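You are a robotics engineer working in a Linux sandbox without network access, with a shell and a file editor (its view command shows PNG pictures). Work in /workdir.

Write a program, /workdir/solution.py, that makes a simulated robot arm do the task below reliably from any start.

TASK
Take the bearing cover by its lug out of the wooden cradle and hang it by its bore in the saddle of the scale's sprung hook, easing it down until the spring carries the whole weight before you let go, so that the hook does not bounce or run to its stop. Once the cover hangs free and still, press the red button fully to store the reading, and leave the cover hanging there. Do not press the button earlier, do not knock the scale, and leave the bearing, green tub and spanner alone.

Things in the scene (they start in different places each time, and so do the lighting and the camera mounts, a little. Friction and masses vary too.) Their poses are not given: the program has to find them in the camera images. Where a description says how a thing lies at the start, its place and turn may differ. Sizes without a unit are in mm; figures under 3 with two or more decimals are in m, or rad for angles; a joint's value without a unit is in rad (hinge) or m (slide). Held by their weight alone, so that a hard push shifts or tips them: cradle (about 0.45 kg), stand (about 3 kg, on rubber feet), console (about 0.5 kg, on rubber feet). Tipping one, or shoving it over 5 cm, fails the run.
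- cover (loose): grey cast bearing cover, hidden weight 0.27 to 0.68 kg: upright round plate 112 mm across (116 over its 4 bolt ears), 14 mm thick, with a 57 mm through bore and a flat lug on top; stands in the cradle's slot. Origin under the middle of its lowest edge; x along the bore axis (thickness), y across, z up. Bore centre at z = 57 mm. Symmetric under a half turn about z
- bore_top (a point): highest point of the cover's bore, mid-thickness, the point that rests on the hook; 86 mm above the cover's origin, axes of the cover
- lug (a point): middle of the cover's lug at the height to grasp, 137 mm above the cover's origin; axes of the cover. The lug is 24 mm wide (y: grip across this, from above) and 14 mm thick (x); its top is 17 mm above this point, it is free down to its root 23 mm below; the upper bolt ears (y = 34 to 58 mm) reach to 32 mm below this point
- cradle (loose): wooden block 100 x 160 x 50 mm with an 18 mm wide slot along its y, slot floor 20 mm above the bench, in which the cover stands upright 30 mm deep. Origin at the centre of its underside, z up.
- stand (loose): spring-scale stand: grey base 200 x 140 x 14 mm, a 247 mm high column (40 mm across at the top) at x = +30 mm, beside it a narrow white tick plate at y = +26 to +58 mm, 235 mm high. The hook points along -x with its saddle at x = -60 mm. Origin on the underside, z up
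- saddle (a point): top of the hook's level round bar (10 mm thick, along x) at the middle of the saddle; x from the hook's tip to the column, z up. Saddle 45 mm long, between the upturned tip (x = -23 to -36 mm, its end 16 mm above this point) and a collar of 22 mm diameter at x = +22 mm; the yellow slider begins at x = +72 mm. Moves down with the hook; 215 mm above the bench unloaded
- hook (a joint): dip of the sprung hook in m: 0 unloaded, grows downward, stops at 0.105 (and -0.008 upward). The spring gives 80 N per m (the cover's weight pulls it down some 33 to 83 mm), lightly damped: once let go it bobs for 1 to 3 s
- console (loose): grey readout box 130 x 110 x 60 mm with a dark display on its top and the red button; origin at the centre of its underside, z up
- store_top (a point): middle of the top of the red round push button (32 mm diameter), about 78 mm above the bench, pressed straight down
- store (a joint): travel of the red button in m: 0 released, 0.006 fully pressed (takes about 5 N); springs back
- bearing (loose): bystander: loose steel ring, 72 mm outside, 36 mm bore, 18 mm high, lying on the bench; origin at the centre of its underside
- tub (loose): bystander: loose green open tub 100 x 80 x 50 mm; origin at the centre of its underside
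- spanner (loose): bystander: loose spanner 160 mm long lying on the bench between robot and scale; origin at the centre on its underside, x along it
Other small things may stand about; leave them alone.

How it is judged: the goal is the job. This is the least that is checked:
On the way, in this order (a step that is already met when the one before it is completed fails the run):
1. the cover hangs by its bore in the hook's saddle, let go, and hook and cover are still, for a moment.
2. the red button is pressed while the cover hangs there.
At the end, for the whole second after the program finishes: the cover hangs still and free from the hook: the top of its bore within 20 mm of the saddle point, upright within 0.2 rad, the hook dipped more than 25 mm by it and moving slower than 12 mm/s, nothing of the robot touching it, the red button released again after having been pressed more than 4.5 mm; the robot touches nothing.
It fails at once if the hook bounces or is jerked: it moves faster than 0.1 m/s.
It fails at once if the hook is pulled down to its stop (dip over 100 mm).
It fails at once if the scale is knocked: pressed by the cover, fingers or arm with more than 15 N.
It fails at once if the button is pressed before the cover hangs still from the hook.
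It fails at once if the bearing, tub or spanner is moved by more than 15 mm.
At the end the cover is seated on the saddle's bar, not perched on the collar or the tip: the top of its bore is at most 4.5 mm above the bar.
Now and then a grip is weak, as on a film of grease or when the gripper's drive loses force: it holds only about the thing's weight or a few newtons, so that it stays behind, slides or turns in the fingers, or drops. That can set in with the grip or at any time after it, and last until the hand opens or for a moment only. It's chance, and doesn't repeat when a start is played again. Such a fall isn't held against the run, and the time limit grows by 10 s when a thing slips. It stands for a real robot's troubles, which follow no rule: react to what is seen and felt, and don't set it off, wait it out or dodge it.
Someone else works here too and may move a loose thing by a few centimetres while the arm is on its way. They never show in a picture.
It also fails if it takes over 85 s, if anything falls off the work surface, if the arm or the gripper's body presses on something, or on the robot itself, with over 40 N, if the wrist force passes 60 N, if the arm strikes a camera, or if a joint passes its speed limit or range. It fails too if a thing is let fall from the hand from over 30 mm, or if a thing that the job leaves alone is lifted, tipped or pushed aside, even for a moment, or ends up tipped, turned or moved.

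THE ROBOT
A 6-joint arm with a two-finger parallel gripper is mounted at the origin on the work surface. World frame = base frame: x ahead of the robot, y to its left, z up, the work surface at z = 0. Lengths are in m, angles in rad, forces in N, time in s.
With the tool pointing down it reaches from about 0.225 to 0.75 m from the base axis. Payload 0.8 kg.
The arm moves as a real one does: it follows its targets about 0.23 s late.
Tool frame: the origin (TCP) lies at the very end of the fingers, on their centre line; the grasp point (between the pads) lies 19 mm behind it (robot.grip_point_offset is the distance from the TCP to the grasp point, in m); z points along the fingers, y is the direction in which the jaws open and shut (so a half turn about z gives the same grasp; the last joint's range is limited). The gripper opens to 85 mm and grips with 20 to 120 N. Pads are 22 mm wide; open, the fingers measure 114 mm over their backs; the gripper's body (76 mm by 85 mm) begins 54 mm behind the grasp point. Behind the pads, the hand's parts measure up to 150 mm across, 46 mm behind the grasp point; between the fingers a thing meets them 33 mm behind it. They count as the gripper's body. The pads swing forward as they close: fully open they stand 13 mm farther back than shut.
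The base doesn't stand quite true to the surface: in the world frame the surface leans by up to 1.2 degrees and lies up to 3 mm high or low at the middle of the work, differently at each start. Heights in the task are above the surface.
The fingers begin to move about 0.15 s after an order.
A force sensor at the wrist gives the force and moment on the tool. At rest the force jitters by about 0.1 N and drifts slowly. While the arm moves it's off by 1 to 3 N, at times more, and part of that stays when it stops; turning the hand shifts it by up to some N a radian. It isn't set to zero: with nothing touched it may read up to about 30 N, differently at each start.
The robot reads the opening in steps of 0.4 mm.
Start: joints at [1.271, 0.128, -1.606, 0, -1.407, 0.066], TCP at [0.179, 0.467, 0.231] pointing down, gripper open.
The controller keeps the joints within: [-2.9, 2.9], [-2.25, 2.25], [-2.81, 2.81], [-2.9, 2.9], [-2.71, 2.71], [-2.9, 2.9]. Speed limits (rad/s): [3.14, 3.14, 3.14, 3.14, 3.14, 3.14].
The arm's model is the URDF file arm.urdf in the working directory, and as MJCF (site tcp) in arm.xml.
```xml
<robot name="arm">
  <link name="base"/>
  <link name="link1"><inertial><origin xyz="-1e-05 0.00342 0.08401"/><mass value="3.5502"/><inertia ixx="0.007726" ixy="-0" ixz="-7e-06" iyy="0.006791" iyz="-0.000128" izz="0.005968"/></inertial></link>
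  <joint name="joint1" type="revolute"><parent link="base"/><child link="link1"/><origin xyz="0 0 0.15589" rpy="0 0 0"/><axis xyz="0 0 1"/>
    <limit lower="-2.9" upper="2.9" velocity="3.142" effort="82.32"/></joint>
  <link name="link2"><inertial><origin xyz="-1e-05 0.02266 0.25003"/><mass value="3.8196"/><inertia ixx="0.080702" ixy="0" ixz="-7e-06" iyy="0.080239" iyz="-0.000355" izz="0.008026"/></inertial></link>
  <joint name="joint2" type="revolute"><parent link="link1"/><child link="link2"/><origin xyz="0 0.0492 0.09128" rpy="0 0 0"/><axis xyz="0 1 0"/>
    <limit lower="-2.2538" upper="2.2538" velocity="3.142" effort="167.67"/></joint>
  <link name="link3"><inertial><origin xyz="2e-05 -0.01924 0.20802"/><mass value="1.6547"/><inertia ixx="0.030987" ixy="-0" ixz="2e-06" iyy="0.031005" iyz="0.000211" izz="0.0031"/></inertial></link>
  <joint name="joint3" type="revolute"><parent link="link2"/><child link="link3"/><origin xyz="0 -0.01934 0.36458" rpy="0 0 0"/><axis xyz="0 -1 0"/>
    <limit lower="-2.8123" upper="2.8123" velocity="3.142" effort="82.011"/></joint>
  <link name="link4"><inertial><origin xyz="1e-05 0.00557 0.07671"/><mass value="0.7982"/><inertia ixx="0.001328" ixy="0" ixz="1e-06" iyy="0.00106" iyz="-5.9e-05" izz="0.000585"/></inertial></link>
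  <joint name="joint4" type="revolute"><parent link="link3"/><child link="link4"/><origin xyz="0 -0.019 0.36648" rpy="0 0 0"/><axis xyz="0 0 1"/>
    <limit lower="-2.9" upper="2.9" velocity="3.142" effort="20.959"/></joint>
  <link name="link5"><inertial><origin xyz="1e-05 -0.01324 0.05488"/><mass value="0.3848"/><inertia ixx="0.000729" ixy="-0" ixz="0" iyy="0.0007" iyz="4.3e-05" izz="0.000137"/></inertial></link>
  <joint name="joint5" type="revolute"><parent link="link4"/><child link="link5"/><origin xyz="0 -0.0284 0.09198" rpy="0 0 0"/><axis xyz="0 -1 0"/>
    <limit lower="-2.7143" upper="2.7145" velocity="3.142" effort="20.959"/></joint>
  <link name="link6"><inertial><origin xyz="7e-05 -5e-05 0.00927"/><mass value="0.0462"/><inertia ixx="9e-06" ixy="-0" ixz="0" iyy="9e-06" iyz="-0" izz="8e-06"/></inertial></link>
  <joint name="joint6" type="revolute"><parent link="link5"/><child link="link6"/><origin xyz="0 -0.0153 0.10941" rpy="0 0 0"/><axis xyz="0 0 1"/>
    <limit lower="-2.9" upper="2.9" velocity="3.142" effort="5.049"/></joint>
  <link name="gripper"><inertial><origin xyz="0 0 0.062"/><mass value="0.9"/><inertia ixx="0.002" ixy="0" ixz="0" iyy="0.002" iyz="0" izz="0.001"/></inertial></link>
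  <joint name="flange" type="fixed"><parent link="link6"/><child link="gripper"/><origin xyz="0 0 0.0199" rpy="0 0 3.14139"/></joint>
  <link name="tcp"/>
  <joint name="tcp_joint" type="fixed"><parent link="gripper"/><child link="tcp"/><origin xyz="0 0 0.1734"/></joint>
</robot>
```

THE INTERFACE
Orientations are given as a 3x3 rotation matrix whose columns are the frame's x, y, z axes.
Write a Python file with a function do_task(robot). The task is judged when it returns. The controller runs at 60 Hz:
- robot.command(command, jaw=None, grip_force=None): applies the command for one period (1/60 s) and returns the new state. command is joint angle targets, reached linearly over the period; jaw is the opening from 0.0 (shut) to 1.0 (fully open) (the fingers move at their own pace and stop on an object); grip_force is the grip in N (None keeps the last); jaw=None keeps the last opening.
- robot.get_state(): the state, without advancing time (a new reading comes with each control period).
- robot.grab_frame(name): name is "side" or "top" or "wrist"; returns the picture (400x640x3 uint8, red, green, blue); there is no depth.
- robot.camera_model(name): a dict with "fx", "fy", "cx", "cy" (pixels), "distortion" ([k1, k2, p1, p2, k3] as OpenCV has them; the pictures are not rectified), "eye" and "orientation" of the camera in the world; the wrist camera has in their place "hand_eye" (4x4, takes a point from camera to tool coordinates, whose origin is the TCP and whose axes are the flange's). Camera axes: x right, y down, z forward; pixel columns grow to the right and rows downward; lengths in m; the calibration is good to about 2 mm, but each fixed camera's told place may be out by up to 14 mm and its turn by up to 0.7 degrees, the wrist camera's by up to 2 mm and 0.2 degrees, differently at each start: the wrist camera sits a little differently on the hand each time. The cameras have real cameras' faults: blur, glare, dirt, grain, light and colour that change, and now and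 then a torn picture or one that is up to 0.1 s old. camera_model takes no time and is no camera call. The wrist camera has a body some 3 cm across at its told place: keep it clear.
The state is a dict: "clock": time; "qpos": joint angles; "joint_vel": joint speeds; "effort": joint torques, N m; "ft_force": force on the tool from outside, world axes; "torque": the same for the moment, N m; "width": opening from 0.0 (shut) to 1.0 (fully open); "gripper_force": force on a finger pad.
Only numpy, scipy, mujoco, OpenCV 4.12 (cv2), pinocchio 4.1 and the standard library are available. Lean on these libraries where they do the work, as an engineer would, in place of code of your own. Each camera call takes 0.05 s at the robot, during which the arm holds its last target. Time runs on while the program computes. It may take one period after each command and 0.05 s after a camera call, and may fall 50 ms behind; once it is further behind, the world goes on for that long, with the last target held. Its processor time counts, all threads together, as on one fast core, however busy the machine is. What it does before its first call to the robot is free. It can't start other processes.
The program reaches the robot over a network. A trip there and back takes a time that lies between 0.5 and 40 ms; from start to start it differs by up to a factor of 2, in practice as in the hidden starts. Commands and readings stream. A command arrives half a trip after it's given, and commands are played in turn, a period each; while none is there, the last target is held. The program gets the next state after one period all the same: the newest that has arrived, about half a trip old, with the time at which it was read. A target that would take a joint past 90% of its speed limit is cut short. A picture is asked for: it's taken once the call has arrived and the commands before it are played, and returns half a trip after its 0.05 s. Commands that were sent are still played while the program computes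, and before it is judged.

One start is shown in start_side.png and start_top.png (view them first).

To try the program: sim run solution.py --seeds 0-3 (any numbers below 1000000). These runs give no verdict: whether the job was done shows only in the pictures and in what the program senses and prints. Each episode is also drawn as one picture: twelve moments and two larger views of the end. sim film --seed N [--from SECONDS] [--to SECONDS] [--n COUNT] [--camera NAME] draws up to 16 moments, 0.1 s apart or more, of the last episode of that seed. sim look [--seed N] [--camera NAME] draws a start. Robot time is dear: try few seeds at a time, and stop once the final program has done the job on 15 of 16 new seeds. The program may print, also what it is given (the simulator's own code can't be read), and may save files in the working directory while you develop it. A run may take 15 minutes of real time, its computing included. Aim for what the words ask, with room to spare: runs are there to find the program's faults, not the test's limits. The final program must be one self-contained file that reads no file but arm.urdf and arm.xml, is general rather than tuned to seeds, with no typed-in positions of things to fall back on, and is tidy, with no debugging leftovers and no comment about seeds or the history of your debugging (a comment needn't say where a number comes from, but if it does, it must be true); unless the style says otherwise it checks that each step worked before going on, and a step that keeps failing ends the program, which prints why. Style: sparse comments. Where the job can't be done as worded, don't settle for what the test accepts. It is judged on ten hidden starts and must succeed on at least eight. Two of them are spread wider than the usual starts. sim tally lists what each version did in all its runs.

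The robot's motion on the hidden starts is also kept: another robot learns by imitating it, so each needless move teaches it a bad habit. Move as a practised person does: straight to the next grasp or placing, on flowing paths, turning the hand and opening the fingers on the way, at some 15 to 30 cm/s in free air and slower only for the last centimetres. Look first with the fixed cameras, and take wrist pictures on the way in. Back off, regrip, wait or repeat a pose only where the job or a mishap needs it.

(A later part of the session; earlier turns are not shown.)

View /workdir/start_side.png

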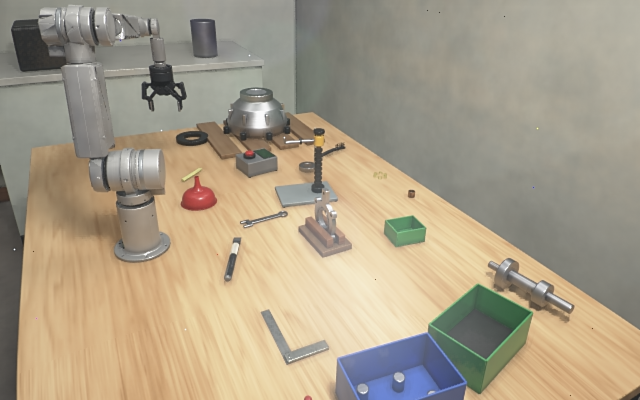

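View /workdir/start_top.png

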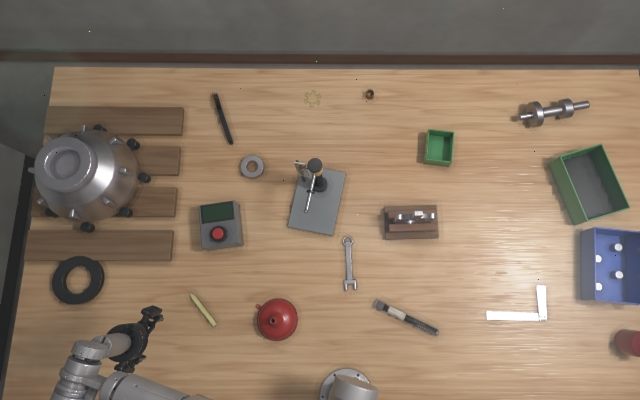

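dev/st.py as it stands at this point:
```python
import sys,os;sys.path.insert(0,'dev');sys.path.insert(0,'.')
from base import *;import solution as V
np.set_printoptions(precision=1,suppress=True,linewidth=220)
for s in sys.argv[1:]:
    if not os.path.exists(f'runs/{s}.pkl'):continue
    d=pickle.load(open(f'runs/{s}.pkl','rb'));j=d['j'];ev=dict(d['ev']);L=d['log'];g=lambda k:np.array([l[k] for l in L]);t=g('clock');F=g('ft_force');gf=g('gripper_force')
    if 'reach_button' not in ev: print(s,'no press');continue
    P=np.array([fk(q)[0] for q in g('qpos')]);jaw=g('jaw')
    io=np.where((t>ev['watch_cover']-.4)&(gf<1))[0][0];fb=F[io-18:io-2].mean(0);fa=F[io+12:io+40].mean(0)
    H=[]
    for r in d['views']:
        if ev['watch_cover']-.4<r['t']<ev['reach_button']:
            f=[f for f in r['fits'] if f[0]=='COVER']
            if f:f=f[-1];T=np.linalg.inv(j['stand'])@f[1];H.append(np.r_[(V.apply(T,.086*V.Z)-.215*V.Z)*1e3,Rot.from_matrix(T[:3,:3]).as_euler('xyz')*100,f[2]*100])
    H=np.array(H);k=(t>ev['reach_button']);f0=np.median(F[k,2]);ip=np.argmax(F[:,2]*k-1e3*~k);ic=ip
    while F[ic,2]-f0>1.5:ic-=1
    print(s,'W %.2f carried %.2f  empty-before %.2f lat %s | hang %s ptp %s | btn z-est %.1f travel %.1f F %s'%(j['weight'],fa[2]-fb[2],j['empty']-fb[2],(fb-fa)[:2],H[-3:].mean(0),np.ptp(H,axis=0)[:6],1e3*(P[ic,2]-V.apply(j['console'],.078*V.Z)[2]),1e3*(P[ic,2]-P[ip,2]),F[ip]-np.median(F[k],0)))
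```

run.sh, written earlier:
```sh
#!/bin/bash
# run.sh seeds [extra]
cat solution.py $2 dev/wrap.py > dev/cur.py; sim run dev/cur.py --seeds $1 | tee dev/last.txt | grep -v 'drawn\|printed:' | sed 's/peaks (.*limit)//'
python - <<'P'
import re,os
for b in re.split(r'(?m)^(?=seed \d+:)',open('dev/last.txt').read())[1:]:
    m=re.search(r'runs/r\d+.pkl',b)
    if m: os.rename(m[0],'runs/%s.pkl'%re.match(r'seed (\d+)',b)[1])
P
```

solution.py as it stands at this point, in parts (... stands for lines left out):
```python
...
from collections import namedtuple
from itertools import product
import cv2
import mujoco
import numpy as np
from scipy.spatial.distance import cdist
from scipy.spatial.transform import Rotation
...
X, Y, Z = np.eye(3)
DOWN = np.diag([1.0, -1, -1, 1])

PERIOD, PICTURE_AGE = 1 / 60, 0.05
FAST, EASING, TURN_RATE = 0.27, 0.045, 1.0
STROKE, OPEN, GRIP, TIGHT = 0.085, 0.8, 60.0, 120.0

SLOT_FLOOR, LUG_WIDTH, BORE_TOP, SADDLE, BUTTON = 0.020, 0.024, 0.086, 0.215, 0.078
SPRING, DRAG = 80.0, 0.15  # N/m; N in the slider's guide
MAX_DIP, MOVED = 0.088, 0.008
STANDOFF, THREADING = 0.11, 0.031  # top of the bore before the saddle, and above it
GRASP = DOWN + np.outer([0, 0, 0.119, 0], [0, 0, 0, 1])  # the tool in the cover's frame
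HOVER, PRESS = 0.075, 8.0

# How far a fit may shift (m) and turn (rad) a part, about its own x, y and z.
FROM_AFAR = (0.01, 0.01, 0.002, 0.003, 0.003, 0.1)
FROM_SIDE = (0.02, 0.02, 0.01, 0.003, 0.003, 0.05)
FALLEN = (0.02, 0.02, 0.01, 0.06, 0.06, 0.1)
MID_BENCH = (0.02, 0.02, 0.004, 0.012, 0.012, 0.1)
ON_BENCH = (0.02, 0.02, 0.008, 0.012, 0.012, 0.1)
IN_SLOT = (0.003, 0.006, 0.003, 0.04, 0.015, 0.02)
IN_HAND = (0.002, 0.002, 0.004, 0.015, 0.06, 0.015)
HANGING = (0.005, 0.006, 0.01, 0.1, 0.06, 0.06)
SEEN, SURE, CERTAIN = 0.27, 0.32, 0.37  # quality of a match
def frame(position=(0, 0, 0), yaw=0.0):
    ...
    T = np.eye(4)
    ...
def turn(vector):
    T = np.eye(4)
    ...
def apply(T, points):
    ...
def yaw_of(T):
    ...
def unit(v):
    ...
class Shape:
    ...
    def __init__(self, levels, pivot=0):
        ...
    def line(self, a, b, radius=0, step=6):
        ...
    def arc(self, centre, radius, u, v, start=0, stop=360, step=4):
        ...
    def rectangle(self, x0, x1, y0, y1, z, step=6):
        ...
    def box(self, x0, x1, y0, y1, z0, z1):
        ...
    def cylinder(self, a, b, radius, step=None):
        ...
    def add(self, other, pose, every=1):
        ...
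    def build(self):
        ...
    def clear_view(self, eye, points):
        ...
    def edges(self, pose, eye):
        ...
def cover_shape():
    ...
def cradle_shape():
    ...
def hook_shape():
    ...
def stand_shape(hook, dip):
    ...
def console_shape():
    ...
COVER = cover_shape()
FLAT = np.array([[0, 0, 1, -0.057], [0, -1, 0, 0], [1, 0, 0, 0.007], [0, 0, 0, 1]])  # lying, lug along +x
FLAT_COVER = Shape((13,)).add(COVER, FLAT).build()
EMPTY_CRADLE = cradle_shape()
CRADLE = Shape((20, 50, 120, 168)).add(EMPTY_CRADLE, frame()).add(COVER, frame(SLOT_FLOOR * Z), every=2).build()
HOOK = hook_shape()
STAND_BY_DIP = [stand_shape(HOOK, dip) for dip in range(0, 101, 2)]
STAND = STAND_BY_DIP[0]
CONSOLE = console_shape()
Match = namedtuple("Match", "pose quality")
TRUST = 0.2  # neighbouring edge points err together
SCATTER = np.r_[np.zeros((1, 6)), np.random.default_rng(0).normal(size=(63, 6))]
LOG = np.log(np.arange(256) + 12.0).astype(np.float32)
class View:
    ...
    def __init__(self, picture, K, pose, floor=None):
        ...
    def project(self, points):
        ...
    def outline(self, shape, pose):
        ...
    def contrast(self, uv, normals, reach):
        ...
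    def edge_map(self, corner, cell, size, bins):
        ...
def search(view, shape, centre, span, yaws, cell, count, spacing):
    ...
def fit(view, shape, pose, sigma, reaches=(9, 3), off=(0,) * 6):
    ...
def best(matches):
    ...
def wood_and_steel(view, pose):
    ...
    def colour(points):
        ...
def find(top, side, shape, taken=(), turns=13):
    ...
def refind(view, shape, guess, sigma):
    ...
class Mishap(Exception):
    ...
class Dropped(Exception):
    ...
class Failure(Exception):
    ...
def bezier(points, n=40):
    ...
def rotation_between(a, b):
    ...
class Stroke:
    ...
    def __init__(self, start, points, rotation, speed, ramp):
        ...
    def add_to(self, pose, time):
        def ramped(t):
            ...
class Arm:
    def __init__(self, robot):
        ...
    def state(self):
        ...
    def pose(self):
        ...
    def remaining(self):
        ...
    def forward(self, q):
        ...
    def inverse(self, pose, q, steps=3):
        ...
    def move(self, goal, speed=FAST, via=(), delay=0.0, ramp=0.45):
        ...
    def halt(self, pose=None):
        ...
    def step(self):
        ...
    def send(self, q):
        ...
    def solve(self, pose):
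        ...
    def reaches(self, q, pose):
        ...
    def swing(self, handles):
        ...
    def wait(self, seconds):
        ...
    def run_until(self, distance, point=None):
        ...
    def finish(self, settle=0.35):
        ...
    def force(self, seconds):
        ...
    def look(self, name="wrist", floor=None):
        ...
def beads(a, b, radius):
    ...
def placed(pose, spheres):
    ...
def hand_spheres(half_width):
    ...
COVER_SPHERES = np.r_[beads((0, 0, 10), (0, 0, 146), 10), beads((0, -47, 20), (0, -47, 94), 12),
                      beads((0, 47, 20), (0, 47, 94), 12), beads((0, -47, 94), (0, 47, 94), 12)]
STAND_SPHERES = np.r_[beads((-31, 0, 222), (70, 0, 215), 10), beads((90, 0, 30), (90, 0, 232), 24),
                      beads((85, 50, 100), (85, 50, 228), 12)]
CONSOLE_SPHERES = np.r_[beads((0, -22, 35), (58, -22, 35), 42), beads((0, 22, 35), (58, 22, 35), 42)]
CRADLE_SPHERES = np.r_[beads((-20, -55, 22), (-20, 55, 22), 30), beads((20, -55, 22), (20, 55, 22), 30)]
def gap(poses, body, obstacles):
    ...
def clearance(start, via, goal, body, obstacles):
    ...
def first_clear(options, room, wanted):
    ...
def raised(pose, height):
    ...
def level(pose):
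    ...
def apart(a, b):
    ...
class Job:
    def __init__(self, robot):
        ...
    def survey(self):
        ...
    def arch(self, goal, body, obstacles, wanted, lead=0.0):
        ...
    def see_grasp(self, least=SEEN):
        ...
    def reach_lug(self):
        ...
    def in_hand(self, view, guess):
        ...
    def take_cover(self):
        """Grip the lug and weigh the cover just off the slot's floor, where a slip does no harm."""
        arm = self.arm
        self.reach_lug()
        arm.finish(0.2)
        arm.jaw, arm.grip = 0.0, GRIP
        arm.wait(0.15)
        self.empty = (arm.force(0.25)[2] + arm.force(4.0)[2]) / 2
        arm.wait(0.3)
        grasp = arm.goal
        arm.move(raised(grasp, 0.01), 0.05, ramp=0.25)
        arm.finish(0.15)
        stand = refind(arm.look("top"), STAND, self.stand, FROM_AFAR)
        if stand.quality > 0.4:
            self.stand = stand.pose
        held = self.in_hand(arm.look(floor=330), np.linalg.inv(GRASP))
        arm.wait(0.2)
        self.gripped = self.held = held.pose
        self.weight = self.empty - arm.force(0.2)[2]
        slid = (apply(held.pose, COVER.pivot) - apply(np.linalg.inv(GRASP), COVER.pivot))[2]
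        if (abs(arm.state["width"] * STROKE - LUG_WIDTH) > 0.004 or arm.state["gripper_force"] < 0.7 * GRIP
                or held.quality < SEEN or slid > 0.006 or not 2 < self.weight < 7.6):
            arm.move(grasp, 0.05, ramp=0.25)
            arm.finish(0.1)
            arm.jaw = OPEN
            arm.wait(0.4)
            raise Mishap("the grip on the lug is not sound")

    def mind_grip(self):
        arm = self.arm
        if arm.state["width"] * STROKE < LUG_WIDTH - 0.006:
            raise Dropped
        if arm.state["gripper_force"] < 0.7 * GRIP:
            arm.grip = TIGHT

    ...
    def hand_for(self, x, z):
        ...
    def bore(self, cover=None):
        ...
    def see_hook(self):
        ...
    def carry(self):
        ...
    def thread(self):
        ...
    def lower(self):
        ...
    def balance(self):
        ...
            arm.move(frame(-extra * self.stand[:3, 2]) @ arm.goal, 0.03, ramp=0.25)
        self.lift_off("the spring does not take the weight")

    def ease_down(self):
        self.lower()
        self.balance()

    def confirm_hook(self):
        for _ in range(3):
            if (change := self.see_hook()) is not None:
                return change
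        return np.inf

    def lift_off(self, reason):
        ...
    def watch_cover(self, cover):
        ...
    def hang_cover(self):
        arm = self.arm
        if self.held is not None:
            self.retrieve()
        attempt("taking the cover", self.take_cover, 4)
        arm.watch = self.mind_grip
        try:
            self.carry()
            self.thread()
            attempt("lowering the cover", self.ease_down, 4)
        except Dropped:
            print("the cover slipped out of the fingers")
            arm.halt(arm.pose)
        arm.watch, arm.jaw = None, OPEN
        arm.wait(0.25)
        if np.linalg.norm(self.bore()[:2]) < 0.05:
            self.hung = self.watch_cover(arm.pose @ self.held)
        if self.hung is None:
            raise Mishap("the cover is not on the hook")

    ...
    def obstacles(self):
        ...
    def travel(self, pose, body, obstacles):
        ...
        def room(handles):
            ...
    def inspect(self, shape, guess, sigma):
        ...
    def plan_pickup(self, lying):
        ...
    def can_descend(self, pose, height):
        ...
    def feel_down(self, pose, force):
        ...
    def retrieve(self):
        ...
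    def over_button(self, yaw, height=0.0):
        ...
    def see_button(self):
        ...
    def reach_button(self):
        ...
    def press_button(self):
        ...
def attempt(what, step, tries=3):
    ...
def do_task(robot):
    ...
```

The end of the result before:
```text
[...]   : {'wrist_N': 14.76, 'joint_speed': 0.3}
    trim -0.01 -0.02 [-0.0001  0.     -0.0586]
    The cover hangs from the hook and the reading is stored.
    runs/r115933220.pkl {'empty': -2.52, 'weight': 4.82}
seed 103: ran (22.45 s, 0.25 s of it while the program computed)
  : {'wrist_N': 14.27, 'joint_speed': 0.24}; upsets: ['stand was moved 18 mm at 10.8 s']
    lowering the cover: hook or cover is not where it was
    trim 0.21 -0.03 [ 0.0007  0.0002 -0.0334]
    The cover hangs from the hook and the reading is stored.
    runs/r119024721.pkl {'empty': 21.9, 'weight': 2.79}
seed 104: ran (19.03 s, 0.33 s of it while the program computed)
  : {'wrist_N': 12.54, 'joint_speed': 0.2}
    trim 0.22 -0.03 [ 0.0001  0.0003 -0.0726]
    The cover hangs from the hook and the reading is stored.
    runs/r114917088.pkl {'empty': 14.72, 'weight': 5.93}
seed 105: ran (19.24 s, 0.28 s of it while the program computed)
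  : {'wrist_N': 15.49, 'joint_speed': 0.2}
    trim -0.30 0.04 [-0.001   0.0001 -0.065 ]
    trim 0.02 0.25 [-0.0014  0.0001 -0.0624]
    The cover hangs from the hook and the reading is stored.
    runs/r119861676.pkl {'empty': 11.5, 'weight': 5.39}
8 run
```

```bash
cd /workdir && OPENBLAS_NUM_THREADS=1 python dev/st.py 24 26 100 101 102 103 104 105; sed -n 930,945p solution.py; tail -3 dev/last.txt; head -8 dev/last.txt
```

```text
24 W 5.01 carried 0.47  empty-before 0.16 lat [ 1.  -0.3] | hang [  0.   -0.3 -67.6   0.7  -5.6  -0.7  48.5] ptp [ 0.4  0.5 11.   2.3  4.5  1.3] | btn z-est 0.3 travel 5.5 F [-2.8  3.5 12. ]
26 W 3.52 carried -0.23  empty-before 0.09 lat [0.7 1. ] | hang [ -0.    0.3 -44.1   0.9   0.3  -0.6  36.7] ptp [0.1 0.3 3.1 0.8 0.6 0.5] | btn z-est -2.7 travel 5.0 F [-3.7  3.  13.5]
100 W 3.29 carried -0.03  empty-before 0.41 lat [-0.3  0.2] | hang [  0.3   0.3 -38.5   0.8  -2.6  -0.3  46.3] ptp [0.5 0.2 4.8 2.5 2.1 0.8] | btn z-est -0.6 travel 5.6 F [-4.   1.9 15.4]
101 W 3.59 carried -0.28  empty-before 0.01 lat [0.6 0.5] | hang [  0.7  -0.1 -42.4   1.9  -6.3  -0.3  49.8] ptp [0.6 0.4 2.6 3.9 6.2 1.8] | btn z-est -2.8 travel 5.9 F [-3.1 -2.  11.8]
102 W 4.82 carried 0.15  empty-before 0.01 lat [0.6 1.9] | hang [  0.3   0.1 -59.3   3.2  -3.8   0.1  47. ] ptp [0.2 0.2 3.  5.  1.1 0.4] | btn z-est 0.2 travel 5.8 F [-4.1  3.  14. ]
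103 W 2.79 carried -0.08  empty-before 0.15 lat [0.6 0.6] | hang [  0.8  -0.1 -35.1   2.8  -5.2  -1.1  52.8] ptp [0.3 0.2 3.2 2.1 1.  0.6] | btn z-est -1.5 travel 6.2 F [-4.3 -0.7 13.6]
104 W 5.93 carried 0.12  empty-before 0.19 lat [-0.9  1.3] | hang [  0.5   0.4 -73.4   2.2  -2.6  -0.7  50.6] ptp [0.4 0.3 5.  1.6 0.7 0.1] | btn z-est -1.0 travel 5.7 F [-3.9  2.6 11.2]
105 W 5.39 carried -0.30  empty-before 0.39 lat [-0.2  1.2] | hang [ -1.4  -0.  -62.8   2.5  -1.2  -0.8  47.8] ptp [0.5 0.2 4.1 1.9 3.4 0.7] | btn z-est -1.1 travel 5.9 F [-3.9  2.7 15. ]
        match = best(refind(self.arm.look(floor=250), shape, guess, sigma) for _ in range(2))
        if match.quality < SURE:
            raise Failure("the fallen cover or the cradle is not seen from close by")
        return match.pose

    def plan_pickup(self, lying):
        """A leaning grasp on the lying cover's lug from which it can be stood in the slot."""
        arm = self.arm
        for lean, skew, side in product((0.5, 0.75, 0.25, 0), (0, 0.15, -0.15, 0.3, -0.3), (np.pi, 0)):
            tool = frame((0.074, 0, 0.004 + 0.011 * np.sin(lean))) @ turn(lean * Y) @ DOWN
            grasp = lying @ frame(tool[:3, 3], skew) @ frame(-tool[:3, 3]) @ tool
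            held = np.linalg.inv(tool) @ FLAT
            seated = self.cradle @ frame(SLOT_FLOOR * Z, side) @ np.linalg.inv(held)
            if (gap([raised(grasp, h) for h in (0, 0.04, 0.08, 0.12)], hand_spheres(26), self.obstacles()) > 0.003
                    and gap([seated], hand_spheres(26), placed(self.stand, STAND_SPHERES)) > 0.01
                    and self.can_descend(grasp, 0.12) and self.can_descend(seated, 0.07)):
seed 104 drawn, picture: /workdir/pics/film_91_104.png
seed 105 drawn, picture: /workdir/pics/film_91_105.png
8 run
seed 24: ran (21.97 s, 0.33 s of it while the program computed)
  peaks (forces smoothed over 0.04 s; joint_speed as a share of its limit): {'wrist_N': 12.85, 'joint_speed': 0.2}; upsets: ['stand was moved 35 mm at 9.5 s']
  printed:
    lowering the cover: hook or cover is not where it was
    trim 0.13 0.07 [-0.0001 -0.     -0.0598]
    The cover hangs from the hook and the reading is stored.
    runs/r83140412.pkl {'empty': 7.7, 'weight': 5.01}
seed 26: ran (18.12 s, 0.24 s of it while the program computed)
```

```bash
cd /workdir && cat dev/drop1.py; cat dev/wrap.py; ls dev; cat > dev/slow.py <<'E'

_bal=Job.balance
def _b(self):
    _bal(self)
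    arm=self.arm; arm.watch=None
    w=arm.state['width']*STROKE
    arm.grip=20.
    out=[]
    for i in range(150):
        arm.jaw=(w-0.003+0.004*i/150)/STROKE
        arm.step()
        s=arm.state
        if i%4==0: print('%d cmd %.2f w %.2f gf %.2f fz %.2f'%(i,arm.jaw*85,s['width']*85,s['gripper_force'],s['ft_force'][2]-self.empty))
Job.balance=_b
E
dev/run.sh 24 dev/slow.py
```

```text

_mg=Job.mind_grip
def _m(s):
    if not hasattr(s,'t0'):
        s.t0=s.arm.state['clock']+np.random.default_rng(int(abs(s.stand[0,3])*20)+int(abs(s.cradle[1,3])*20)*30).uniform(.2,2.2);print('drop after',s.t0-s.arm.state['clock'])
    if s.arm.state['clock']>s.t0+.3:
        s.t0=1e9;raise Dropped
    if s.arm.state['clock']>s.t0: s.arm.jaw=.4
    else:_mg(s)
Job.mind_grip=_m

# ======== dev recording
import pickle as _pk, time as _tm, traceback as _tb
_do=do_task;_R=dict(log=[],views=[],ev=[])
_look=Arm.look
def _l(s,name='wrist',floor=None):
    b=s.state;v=_look(s,name,floor);v.rec=dict(name=name,pic=v.picture if len(_R['views'])<75 else v.picture[::8,::8].copy(),K=v.K,pose=v.pose,tool=v.tool,t0=b['clock'],t=s.state['clock'],q0=b['qpos'],q1=s.state['qpos'],fits=[]);_R['views'].append(v.rec);return v
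Arm.look=_l
_fit=fit
def fit(view,shape,pose,*a,**k):
    m=_fit(view,shape,pose,*a,**k);view.rec['fits'].append((([n for n,v in globals().items() if v is shape]+['LOADED'])[0],m.pose,m.quality,view.floor));return m
_send=Arm.send
def _s(s,q):
    w=s.watch;s.watch=None;_send(s,q);s.watch=w;_R['log'].append(dict(s.state,cmd=s.target[:3,3].copy(),qc=s.q,jaw=s.jaw))
    if w:w()
Arm.send=_s
def _w(n,f):
    def g(s,*a,**k):
        _R['job']=s
        if hasattr(s,'arm'):_R['ev'].append((n,s.arm.state['clock']))
        return f(s,*a,**k)
    return g
for _n,_f in list(vars(Job).items()):
    if callable(_f):setattr(Job,_n,_w(_n,_f))
def do_task(robot):
    try:_do(robot)
    except BaseException:_tb.print_exc()
    j=_R.pop('job');_R['j']={k:v for k,v in vars(j).items() if isinstance(v,(float,np.ndarray,np.floating,list))}
    f='runs/r%d.pkl'%(_tm.time_ns()//1000%10**10);_pk.dump(_R,open(f,'wb'));print(f,{k:round(float(v),2) for k,v in _R['j'].items() if isinstance(v,float)})
a1.py
base.py
before_tidy.py
bp.py
c2.py
c3.py
c4.py
c5.py
c6.py
c7.py
c8.py
c9.py
cal.py
cur.py
drop0.py
drop1.py
e1.py
e2.py
grab.py
last.txt
ov.py
pk.py
plot.py
rect.py
run.sh
show.py
slip.py
st.py
t1.py
t2.py
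t3.py
t4.py
t5.py
t6.py
truth.py
vis.py
w.py
wrap.py
seed 24: ran (24.13 s, 0.36 s of it while the program computed)
  : {'wrist_N': 12.65, 'joint_speed': 0.2}; upsets: ['stand was moved 35 mm at 9.8 s']
    lowering the cover: hook or cover is not where it was
    trim -0.02 -0.06 [ 0.0005 -0.0002 -0.0667]
    0 cmd 19.95 w 22.95 gf 59.79 fz 0.06
    4 cmd 20.06 w 22.95 gf 59.78 fz 0.09
    8 cmd 20.16 w 22.95 gf 59.79 fz 0.06
    12 cmd 20.27 w 22.95 gf 59.78 fz 0.15
    16 cmd 20.38 w 22.95 gf 59.79 fz 0.19
    20 cmd 20.48 w 22.95 gf 59.78 fz 0.16
    24 cmd 20.59 w 22.95 gf 59.78 fz 0.20
    28 cmd 20.70 w 22.95 gf 59.78 fz 0.11
    32 cmd 20.80 w 22.95 gf 59.78 fz 0.17
    36 cmd 20.91 w 22.95 gf 59.78 fz 0.16
    40 cmd 21.02 w 22.95 gf 59.78 fz 0.00
    44 cmd 21.12 w 22.95 gf 59.78 fz 0.03
    48 cmd 21.23 w 22.95 gf 59.78 fz 0.14
    52 cmd 21.34 w 22.95 gf 59.78 fz 0.08
    56 cmd 21.44 w 22.95 gf 59.78 fz 0.20
    60 cmd 21.55 w 22.95 gf 59.78 fz 0.08
    64 cmd 21.66 w 22.95 gf 59.78 fz 0.07
    68 cmd 21.76 w 22.95 gf 59.78 fz 0.17
    72 cmd 21.87 w 22.95 gf 59.78 fz 0.18
    76 cmd 21.98 w 22.95 gf 59.79 fz 0.12
    80 cmd 22.08 w 22.95 gf 59.77 fz 0.05
    84 cmd 22.19 w 22.95 gf 59.79 fz 0.03
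    88 cmd 22.30 w 22.95 gf 59.77 fz 0.11
    92 cmd 22.40 w 22.95 gf 59.79 fz 0.06
    96 cmd 22.51 w 22.95 gf 59.77 fz 0.16
    100 cmd 22.62 w 22.95 gf 59.79 fz 0.09
    104 cmd 22.72 w 22.95 gf 59.77 fz 0.09
    108 cmd 22.83 w 22.95 gf 59.79 fz 0.12
    112 cmd 22.94 w 22.95 gf 59.77 fz 0.13
    116 cmd 23.04 w 22.95 gf 59.79 fz 0.13
    120 cmd 23.15 w 23.31 gf 58.98 fz 0.10
    124 cmd 23.26 w 23.31 gf 53.19 fz 0.11
    128 cmd 23.36 w 23.31 gf 46.89 fz 0.12
    132 cmd 23.47 w 23.31 gf 40.57 fz 0.11
    136 cmd 23.58 w 23.31 gf 34.26 fz 0.20
    140 cmd 23.68 w 23.68 gf 27.96 fz 0.16
    144 cmd 23.79 w 23.68 gf 21.67 fz 0.13
    148 cmd 23.90 w 23.68 gf 15.51 fz 0.07
    The cover hangs from the hook and the reading is stored.
    runs/r184242571.pkl {'empty': 7.72, 'weight': 5.43}
1 run
```

```bash
cd /workdir && python - <<'E'
s=open('solution.py').read()
def r(a,b):
    global s
    assert s.count(a)==1,(a,s.count(a))
    s=s.replace(a,b)
r('''        arm = self.arm
        for lean, skew''','''        for lean, skew''')
r('''    def confirm_hook(self):''','''    def slacken(self):
        """Let the squeeze die away, so that the pads' friction damps any load that is left."""
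        arm = self.arm
        arm.jaw = arm.state["width"] + 0.0003 / STROKE
        for _ in range(round(2 / PERIOD)):
            if arm.state["gripper_force"] < 0.08:
                return
            arm.jaw += SLACKEN * (arm.state["gripper_force"] + 0.1) * PERIOD / STROKE
            arm.step()

    def confirm_hook(self):''')
r('''self.ease_down, 4)
''','''self.ease_down, 4)
            arm.watch = None
            self.slacken()
''')
r("MAX_DIP, MOVED","SLACKEN = 3e-5  # m/s of opening per N of squeeze\nMAX_DIP, MOVED")
r("arm.state[\"width\"] + 0.0003 / STROKE","arm.state[\"width\"]")
open('solution.py','w').write(s)
E
cat > dev/slow.py <<'E'

_sl=Job.slacken
def _b(self):
    arm=self.arm
    arm.move(raised(arm.goal,0.010),0.03); arm.finish(0.5)
    n=len(arm.states);_sl(self)
    for i,s in enumerate(arm.states[n::4]): print('%d w %.2f gf %.2f f %s'%(4*i,s['width']*85,s['gripper_force'],(s['ft_force']-self.empty*Z).round(2)))
Job.slacken=_b
E
dev/run.sh 24,103 dev/slow.py; OPENBLAS_NUM_THREADS=1 python dev/st.py 24 103
```

```text
seed 24: ran (25.04 s, 0.43 s of it while the program computed)
  : {'wrist_N': 12.7, 'joint_speed': 0.2}; upsets: ['stand was moved 35 mm at 10.1 s']
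    lowering the cover: hook or cover is not where it was
    trim -0.23 -0.06 [-0.0001 -0.     -0.0685]
    0 w 22.95 gf 59.67 f [-4.11 -4.71 -0.83]
    4 w 22.95 gf 59.65 f [-4.17 -4.8  -0.84]
    8 w 22.95 gf 59.67 f [-4.25 -4.64 -0.84]
    12 w 22.95 gf 59.66 f [-4.23 -4.63 -0.75]
    16 w 22.95 gf 59.67 f [-4.14 -4.6  -0.81]
    20 w 23.31 gf 36.74 f [-4.15 -4.67 -0.76]
    24 w 23.68 gf 28.95 f [-4.04 -4.64 -0.87]
    28 w 23.68 gf 22.02 f [-4.11 -4.61 -0.85]
    32 w 23.68 gf 17.33 f [-4.12 -4.5  -0.82]
    36 w 23.68 gf 14.03 f [-4.1  -4.45 -0.81]
    40 w 23.68 gf 11.38 f [-3.94 -4.24 -0.82]
    44 w 23.68 gf 9.13 f [-4.08 -4.23 -1.02]
    48 w 23.68 gf 7.38 f [-4.14 -4.16 -0.77]
    52 w 23.68 gf 6.02 f [-4.33 -4.12 -0.86]
    56 w 23.68 gf 4.98 f [-4.19 -4.19 -0.75]
    60 w 23.68 gf 3.97 f [-4.3  -4.06 -0.77]
    64 w 23.68 gf 3.11 f [-4.27 -4.05 -0.88]
    68 w 24.04 gf 2.27 f [-4.3 -3.9 -0.9]
    72 w 24.04 gf 1.69 f [-4.19 -3.96 -0.96]
    76 w 24.04 gf 1.31 f [-4.15 -3.97 -0.87]
    80 w 24.04 gf 0.99 f [-4.1  -3.99 -0.85]
    84 w 24.04 gf 0.73 f [-4.06 -3.93 -0.85]
    88 w 24.04 gf 0.54 f [-4.08 -4.   -0.85]
    92 w 24.04 gf 0.40 f [-3.97 -3.77 -0.7 ]
    96 w 24.04 gf 0.29 f [-3.96 -3.7  -0.74]
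    100 w 24.04 gf 0.21 f [-3.77 -3.74 -0.7 ]
    104 w 24.04 gf 0.14 f [-3.44 -3.8  -0.52]
    108 w 24.04 gf 0.12 f [-3.48 -3.76 -0.51]
    112 w 24.04 gf 0.09 f [-3.45 -3.88 -0.45]
    116 w 24.04 gf 0.08 f [-3.39 -3.83 -0.33]
    The cover hangs from the hook and the reading is stored.
    runs/r260188244.pkl {'empty': 7.79, 'weight': 5.57}
seed 103: ran (26.4 s, 0.53 s of it while the program computed)
  : {'wrist_N': 11.26, 'joint_speed': 0.24}; upsets: ['stand was moved 18 mm at 11.2 s']
    lowering the cover: hook or cover is not where it was
    trim -0.05 -0.02 [ 0.0007  0.0001 -0.0345]
    0 w 22.95 gf 59.64 f [ 3.12 -0.43 -0.7 ]
    4 w 22.95 gf 59.64 f [ 2.98 -0.28 -0.65]
    8 w 22.95 gf 59.64 f [ 3.01 -0.35 -0.64]
    12 w 22.95 gf 59.64 f [ 2.96 -0.38 -0.69]
    16 w 22.95 gf 59.65 f [ 3.08 -0.34 -0.57]
    20 w 23.31 gf 38.47 f [ 3.06 -0.37 -0.61]
    24 w 23.68 gf 29.94 f [ 3.19 -0.31 -0.64]
    28 w 23.68 gf 22.82 f [ 3.18 -0.37 -0.64]
    32 w 23.68 gf 17.24 f [ 3.12 -0.36 -0.67]
    36 w 23.68 gf 13.46 f [ 3.17 -0.39 -0.73]
    40 w 23.68 gf 10.56 f [ 3.18 -0.33 -0.73]
    44 w 23.68 gf 8.39 f [ 3.17 -0.42 -0.61]
    48 w 23.68 gf 6.75 f [ 3.2  -0.47 -0.61]
    52 w 23.68 gf 5.60 f [ 3.25 -0.31 -0.67]
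    56 w 23.68 gf 4.81 f [ 3.18 -0.36 -0.74]
    60 w 23.68 gf 4.24 f [ 3.32 -0.42 -0.67]
    64 w 23.68 gf 3.84 f [ 3.13 -0.29 -0.71]
    68 w 24.04 gf 3.52 f [ 3.06 -0.27 -0.75]
    72 w 24.04 gf 3.25 f [ 3.14 -0.29 -0.7 ]
    76 w 24.04 gf 3.02 f [ 3.16 -0.26 -0.67]
    80 w 24.04 gf 2.82 f [ 3.13 -0.26 -0.69]
    84 w 24.04 gf 2.64 f [ 3.12 -0.33 -0.65]
    88 w 24.04 gf 2.48 f [ 3.22 -0.36 -0.77]
    92 w 24.04 gf 2.34 f [ 3.16 -0.42 -0.71]
    96 w 24.04 gf 2.21 f [ 3.22 -0.35 -0.67]
    100 w 24.04 gf 2.10 f [ 3.23 -0.46 -0.81]
    104 w 24.04 gf 1.99 f [ 3.16 -0.4  -0.66]
    108 w 24.04 gf 1.89 f [ 3.16 -0.45 -0.79]
    112 w 24.04 gf 1.80 f [ 3.19 -0.43 -0.74]
    116 w 24.04 gf 1.72 f [ 3.19 -0.48 -0.7 ]
    The cover hangs from the hook and the reading is stored.
    runs/r262334742.pkl {'empty': 21.82, 'weight': 2.89}
2 run
24 W 5.57 carried 0.44  empty-before 0.69 lat [-0.5 -0. ] | hang [ -0.1  -0.2 -69.4   0.3  -6.1  -1.   50.1] ptp [1.  0.4 1.1 1.  2.5 1.7] | btn z-est 0.9 travel 6.2 F [-2.8  3.7 11.8]
103 W 2.89 carried 0.64  empty-before 0.68 lat [-0.5  0.2] | hang [  0.5  -0.1 -35.2   2.8  -4.8  -0.8  52.3] ptp [1.  0.4 6.8 1.8 1.6 1. ] | btn z-est -2.2 travel 5.4 F [-3.4 -0.8 10.7]
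```

```bash
cd /workdir && python - <<'E'
s=open('solution.py').read()
def r(a,b):
    global s
    assert s.count(a)==1,(a,s.count(a))
    s=s.replace(a,b)
r('''        for _ in range(round(2 / PERIOD)):
            if arm.state["gripper_force"] < 0.08:
                return
            arm.jaw += SLACKEN * (arm.state["gripper_force"] + 0.1) * PERIOD / STROKE
''','''        for t in np.arange(0, 2.2, PERIOD):
            squeeze = arm.state["gripper_force"]
            if squeeze < 0.1:
                return
            excess = max(squeeze - 2 * arm.grip * np.exp(-3.5 * t), 0)
            arm.jaw += SLACKEN * (squeeze + 2 * excess + 0.1) * PERIOD / STROKE
''')
r("SLACKEN = 3e-5","SLACKEN = 3.2e-5")
open('solution.py','w').write(s)
E
sed -i "s/\[n::4\]): print('%d w %.2f gf %.2f f %s'%(4\*i/[n::8]): print('%d w %.2f gf %.2f f %s'%(8*i/" dev/slow.py
dev/run.sh 103,100,104 dev/slow.py; OPENBLAS_NUM_THREADS=1 python dev/st.py 103 100 104
```

```text
seed 103: ran (26.26 s, 0.22 s of it while the program computed)
  : {'wrist_N': 11.41, 'joint_speed': 0.24}; upsets: ['stand was moved 18 mm at 10.8 s']
    lowering the cover: hook or cover is not where it was
    trim 0.21 -0.03 [ 0.0005  0.0001 -0.0334]
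    0 w 22.95 gf 59.59 f [ 3.34 -0.29 -0.79]
    8 w 22.95 gf 59.59 f [ 3.3  -0.17 -0.89]
    16 w 22.95 gf 59.59 f [ 3.28 -0.38 -0.87]
    24 w 23.68 gf 27.72 f [ 3.21 -0.34 -0.86]
    32 w 23.68 gf 8.89 f [ 3.28 -0.37 -0.85]
    40 w 24.04 gf 3.53 f [ 3.34 -0.37 -0.81]
    48 w 24.04 gf 2.48 f [ 3.35 -0.45 -0.82]
    56 w 24.04 gf 2.11 f [ 3.41 -0.5  -0.81]
    64 w 24.04 gf 1.86 f [ 3.4  -0.58 -0.83]
    72 w 24.04 gf 1.73 f [ 3.29 -0.39 -0.81]
    80 w 24.04 gf 1.57 f [ 3.28 -0.33 -0.82]
    88 w 24.04 gf 1.40 f [ 3.29 -0.37 -0.86]
    96 w 24.04 gf 1.22 f [ 3.37 -0.51 -0.8 ]
    104 w 24.04 gf 1.02 f [ 3.47 -0.47 -0.85]
    112 w 24.04 gf 0.80 f [ 3.44 -0.42 -0.81]
    120 w 24.04 gf 0.63 f [ 3.44 -0.58 -0.8 ]
    128 w 24.04 gf 0.50 f [ 3.44 -0.49 -0.81]
    The cover hangs from the hook and the reading is stored.
    runs/r331222600.pkl {'empty': 21.89, 'weight': 2.79}
seed 100: ran (22.62 s, 0.27 s of it while the program computed)
  : {'wrist_N': 15.41, 'joint_speed': 0.36}
    trim -0.25 -0.04 [ 0.0003  0.0001 -0.0399]
    trim 0.07 0.14 [ 0.0001  0.0002 -0.0376]
    0 w 22.95 gf 60.65 f [ 20.02 -24.48  -1.11]
    8 w 22.95 gf 60.67 f [ 20.09 -24.35  -0.98]
    16 w 22.95 gf 60.65 f [ 19.95 -24.39  -1.12]
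    24 w 23.68 gf 25.46 f [ 19.97 -24.32  -1.06]
    32 w 23.68 gf 8.60 f [ 20.11 -24.29  -1.03]
    40 w 23.68 gf 3.29 f [ 20.1  -24.36  -1.08]
    48 w 24.04 gf 1.57 f [ 20.03 -24.47  -1.11]
    56 w 24.04 gf 1.17 f [ 20.14 -24.34  -1.14]
    64 w 24.04 gf 1.00 f [ 20.17 -24.39  -1.16]
    72 w 24.04 gf 0.96 f [ 20.18 -24.59  -1.03]
    80 w 24.04 gf 0.93 f [ 20.06 -24.43  -1.12]
    88 w 24.04 gf 0.94 f [ 20.04 -24.37  -1.09]
    96 w 24.04 gf 0.88 f [ 20.14 -24.47  -1.12]
    104 w 24.04 gf 0.83 f [ 20.07 -24.61  -1.14]
    112 w 24.04 gf 0.79 f [ 20.02 -24.7   -1.16]
    120 w 24.04 gf 0.78 f [ 20.13 -24.61  -1.22]
    128 w 24.04 gf 0.72 f [ 20.09 -24.71  -1.13]
    The cover hangs from the hook and the reading is stored.
    runs/r326599946.pkl {'empty': -11.27, 'weight': 3.3}
seed 104: ran (23.54 s, 0.34 s of it while the program computed)
  : {'wrist_N': 12.62, 'joint_speed': 0.2}
    trim 0.02 0.07 [-0.0003  0.0003 -0.0715]
    0 w 22.95 gf 60.54 f [  4.29 -12.77  -0.86]
    8 w 22.95 gf 60.54 f [  4.32 -12.94  -0.92]
    16 w 22.95 gf 60.54 f [  4.29 -12.92  -0.92]
    24 w 23.68 gf 27.21 f [  4.22 -12.74  -0.92]
    32 w 23.68 gf 9.08 f [  4.1  -12.75  -0.88]
    40 w 24.04 gf 5.25 f [  3.89 -12.61  -0.87]
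    48 w 24.04 gf 4.26 f [  3.88 -12.59  -0.92]
    56 w 24.04 gf 3.83 f [  3.92 -12.54  -0.73]
    64 w 24.04 gf 3.48 f [  3.81 -12.52  -0.67]
    72 w 24.04 gf 3.16 f [  3.77 -12.53  -0.88]
    80 w 24.04 gf 2.79 f [  3.76 -12.6   -0.74]
    88 w 24.04 gf 2.39 f [  3.59 -12.61  -0.75]
    96 w 24.04 gf 2.14 f [  3.51 -12.68  -0.77]
    104 w 24.04 gf 1.81 f [  3.55 -12.69  -0.87]
    112 w 24.04 gf 1.60 f [  3.47 -12.83  -0.7 ]
    120 w 24.04 gf 1.54 f [  3.47 -12.86  -0.79]
    128 w 24.04 gf 1.37 f [  3.35 -12.92  -0.68]
    The cover hangs from the hook and the reading is stored.
    runs/r328500366.pkl {'empty': 14.65, 'weight': 5.95}
3 run
103 W 2.79 carried 0.65  empty-before 0.85 lat [-0.2  0.2] | hang [  0.3  -0.1 -35.2   2.6  -4.1  -0.6  52.8] ptp [0.9 0.6 7.3 0.8 1.7 1. ] | btn z-est -2.1 travel 5.5 F [-3.4 -0.4 10.9]
100 W 3.30 carried 0.80  empty-before 1.18 lat [-0.4  0.4] | hang [  0.2   0.  -38.3   1.6  -1.2   0.2  49.5] ptp [ 0.6  0.2 10.   3.2  1.5  0.3] | btn z-est -0.3 travel 5.9 F [-4.2  1.5 14.4]
104 W 5.95 carried 1.08  empty-before 0.75 lat [0.4 1. ] | hang [ -0.1   0.4 -75.6   2.2  -2.9  -0.3  53.6] ptp [12.4  2.4 18.6  4.6  3.4  1.2] | btn z-est -1.1 travel 5.9 F [-3.7  2.9 11.6]
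```

```bash
cd /workdir && python - <<'E'
s=open('solution.py').read()
def r(a,b):
    global s
    assert s.count(a)==1,(a,s.count(a))
    s=s.replace(a,b)
r('''        arm = self.arm
        arm.jaw = arm.state["width"]
''','''        arm, rate = self.arm, SLACKEN
        arm.jaw = arm.state["width"]
''')
r('''            excess = max(squeeze - 2 * arm.grip * np.exp(-3.5 * t), 0)
            arm.jaw += SLACKEN * (squeeze + 2 * excess + 0.1) * PERIOD / STROKE
''','''            if t > 0.35 and squeeze > 0.8 * arm.states[-5]["gripper_force"]:
                rate *= 1.1
            arm.jaw += min(rate * squeeze, 0.004) * PERIOD / STROKE
''')
r("SLACKEN = 3.2e-5","SLACKEN = 3.5e-5")
open('solution.py','w').write(s)
E
sed -i "s/\[n::8\]): print('%d w %.2f gf %.2f f %s'%(8\*i/[n+20::5]): print('%d w %.2f gf %.2f f %s'%(20+5*i/" dev/slow.py
dev/run.sh 24,100,104 dev/slow.py; OPENBLAS_NUM_THREADS=1 python dev/st.py 24 100 104
```

```text
seed 24: ran (23.36 s, 0.32 s of it while the program computed)
  : {'wrist_N': 12.28, 'joint_speed': 0.2}; upsets: ['stand was moved 35 mm at 9.3 s']
    lowering the cover: hook or cover is not where it was
    trim 0.23 0.03 [-0.      0.     -0.0598]
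    20 w 23.68 gf 13.44 f [-3.66 -4.09 -1.07]
    25 w 24.04 gf 0.89 f [-3.72 -3.56 -1.1 ]
    The cover hangs from the hook and the reading is stored.
    runs/r386742497.pkl {'empty': 7.72, 'weight': 4.96}
seed 100: ran (21.69 s, 0.22 s of it while the program computed)
  : {'wrist_N': 15.96, 'joint_speed': 0.37}
    trim -0.28 0.00 [-0.0001 -0.0001 -0.0393]
    trim 0.12 0.20 [-0.0003 -0.     -0.0368]
    20 w 23.31 gf 33.32 f [ 20.12 -24.9   -1.15]
    25 w 23.68 gf 22.06 f [ 20.19 -25.01  -1.02]
    30 w 23.68 gf 13.05 f [ 20.36 -24.98  -1.13]
    35 w 23.68 gf 8.24 f [ 20.25 -24.99  -1.15]
    40 w 23.68 gf 5.49 f [ 20.15 -25.06  -1.06]
    45 w 23.68 gf 4.02 f [ 20.26 -25.22  -1.15]
    50 w 24.04 gf 3.18 f [ 20.25 -25.21  -1.09]
    55 w 24.04 gf 2.65 f [ 20.41 -25.22  -1.25]
    60 w 24.04 gf 1.98 f [ 20.31 -25.23  -1.06]
    65 w 24.04 gf 1.32 f [ 20.47 -25.31  -1.19]
    70 w 24.04 gf 0.84 f [ 20.4  -25.39  -1.11]
    75 w 24.04 gf 0.47 f [ 20.42 -25.34  -1.1 ]
    80 w 24.04 gf 0.13 f [ 20.35 -25.36  -0.47]
    The cover hangs from the hook and the reading is stored.
    runs/r382115613.pkl {'empty': -11.27, 'weight': 3.3}
seed 104: ran (22.42 s, 0.26 s of it while the program computed)
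  : {'wrist_N': 12.68, 'joint_speed': 0.2}
    trim 0.02 0.06 [ 0.0002  0.0005 -0.0728]
    20 w 23.31 gf 35.28 f [  2.55 -12.86  -0.71]
    25 w 23.68 gf 23.02 f [  2.67 -12.89  -0.88]
    30 w 23.68 gf 12.91 f [  2.6  -12.64  -0.9 ]
    35 w 23.68 gf 7.42 f [  2.4  -12.71  -0.79]
    40 w 23.68 gf 4.02 f [  2.28 -12.74  -0.85]
    45 w 24.04 gf 2.25 f [  2.43 -12.74  -0.85]
    50 w 24.04 gf 1.57 f [  2.62 -12.63  -0.89]
    55 w 24.04 gf 1.25 f [  2.58 -12.83  -0.87]
    60 w 24.04 gf 1.09 f [  2.43 -12.77  -0.8 ]
    65 w 24.04 gf 1.16 f [  2.55 -12.73  -0.71]
    70 w 24.04 gf 1.08 f [  2.44 -12.81  -0.74]
    75 w 24.04 gf 0.95 f [  2.45 -12.89  -0.85]
    80 w 24.04 gf 0.98 f [  2.54 -12.89  -0.74]
    85 w 24.04 gf 0.86 f [  2.42 -13.04  -0.75]
    90 w 24.04 gf 0.73 f [  2.49 -13.09  -0.74]
    95 w 24.04 gf 0.54 f [  2.38 -13.29  -0.78]
    100 w 24.04 gf 0.30 f [  2.9  -13.57  -0.35]
    The cover hangs from the hook and the reading is stored.
    runs/r384844664.pkl {'empty': 14.68, 'weight': 6.03}
3 run
24 W 4.96 carried 1.43  empty-before 1.23 lat [-0.4 -0.3] | hang [  0.2  -0.3 -70.5   1.   -6.2  -1.   51.6] ptp [11.6  1.8 22.4  6.1 10.8  3.3] | btn z-est 0.6 travel 5.7 F [-3.1  2.2 11.4]
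100 W 3.30 carried 0.93  empty-before 1.13 lat [ 0.  -0.2] | hang [ -0.1   0.1 -38.7   1.5  -1.5  -0.   49.5] ptp [14.3  0.7  4.3  1.6  2.1  0.4] | btn z-est -0.6 travel 5.6 F [-3.6  2.6 14.8]
104 W 6.03 carried 0.95  empty-before 0.74 lat [-0.4  1. ] | hang [  0.    0.5 -73.7   2.   -2.7  -0.7  53.1] ptp [13.3  1.5 13.5  8.6  6.7  1.6] | btn z-est -1.6 travel 5.4 F [-3.8  2.8 11.7]
```

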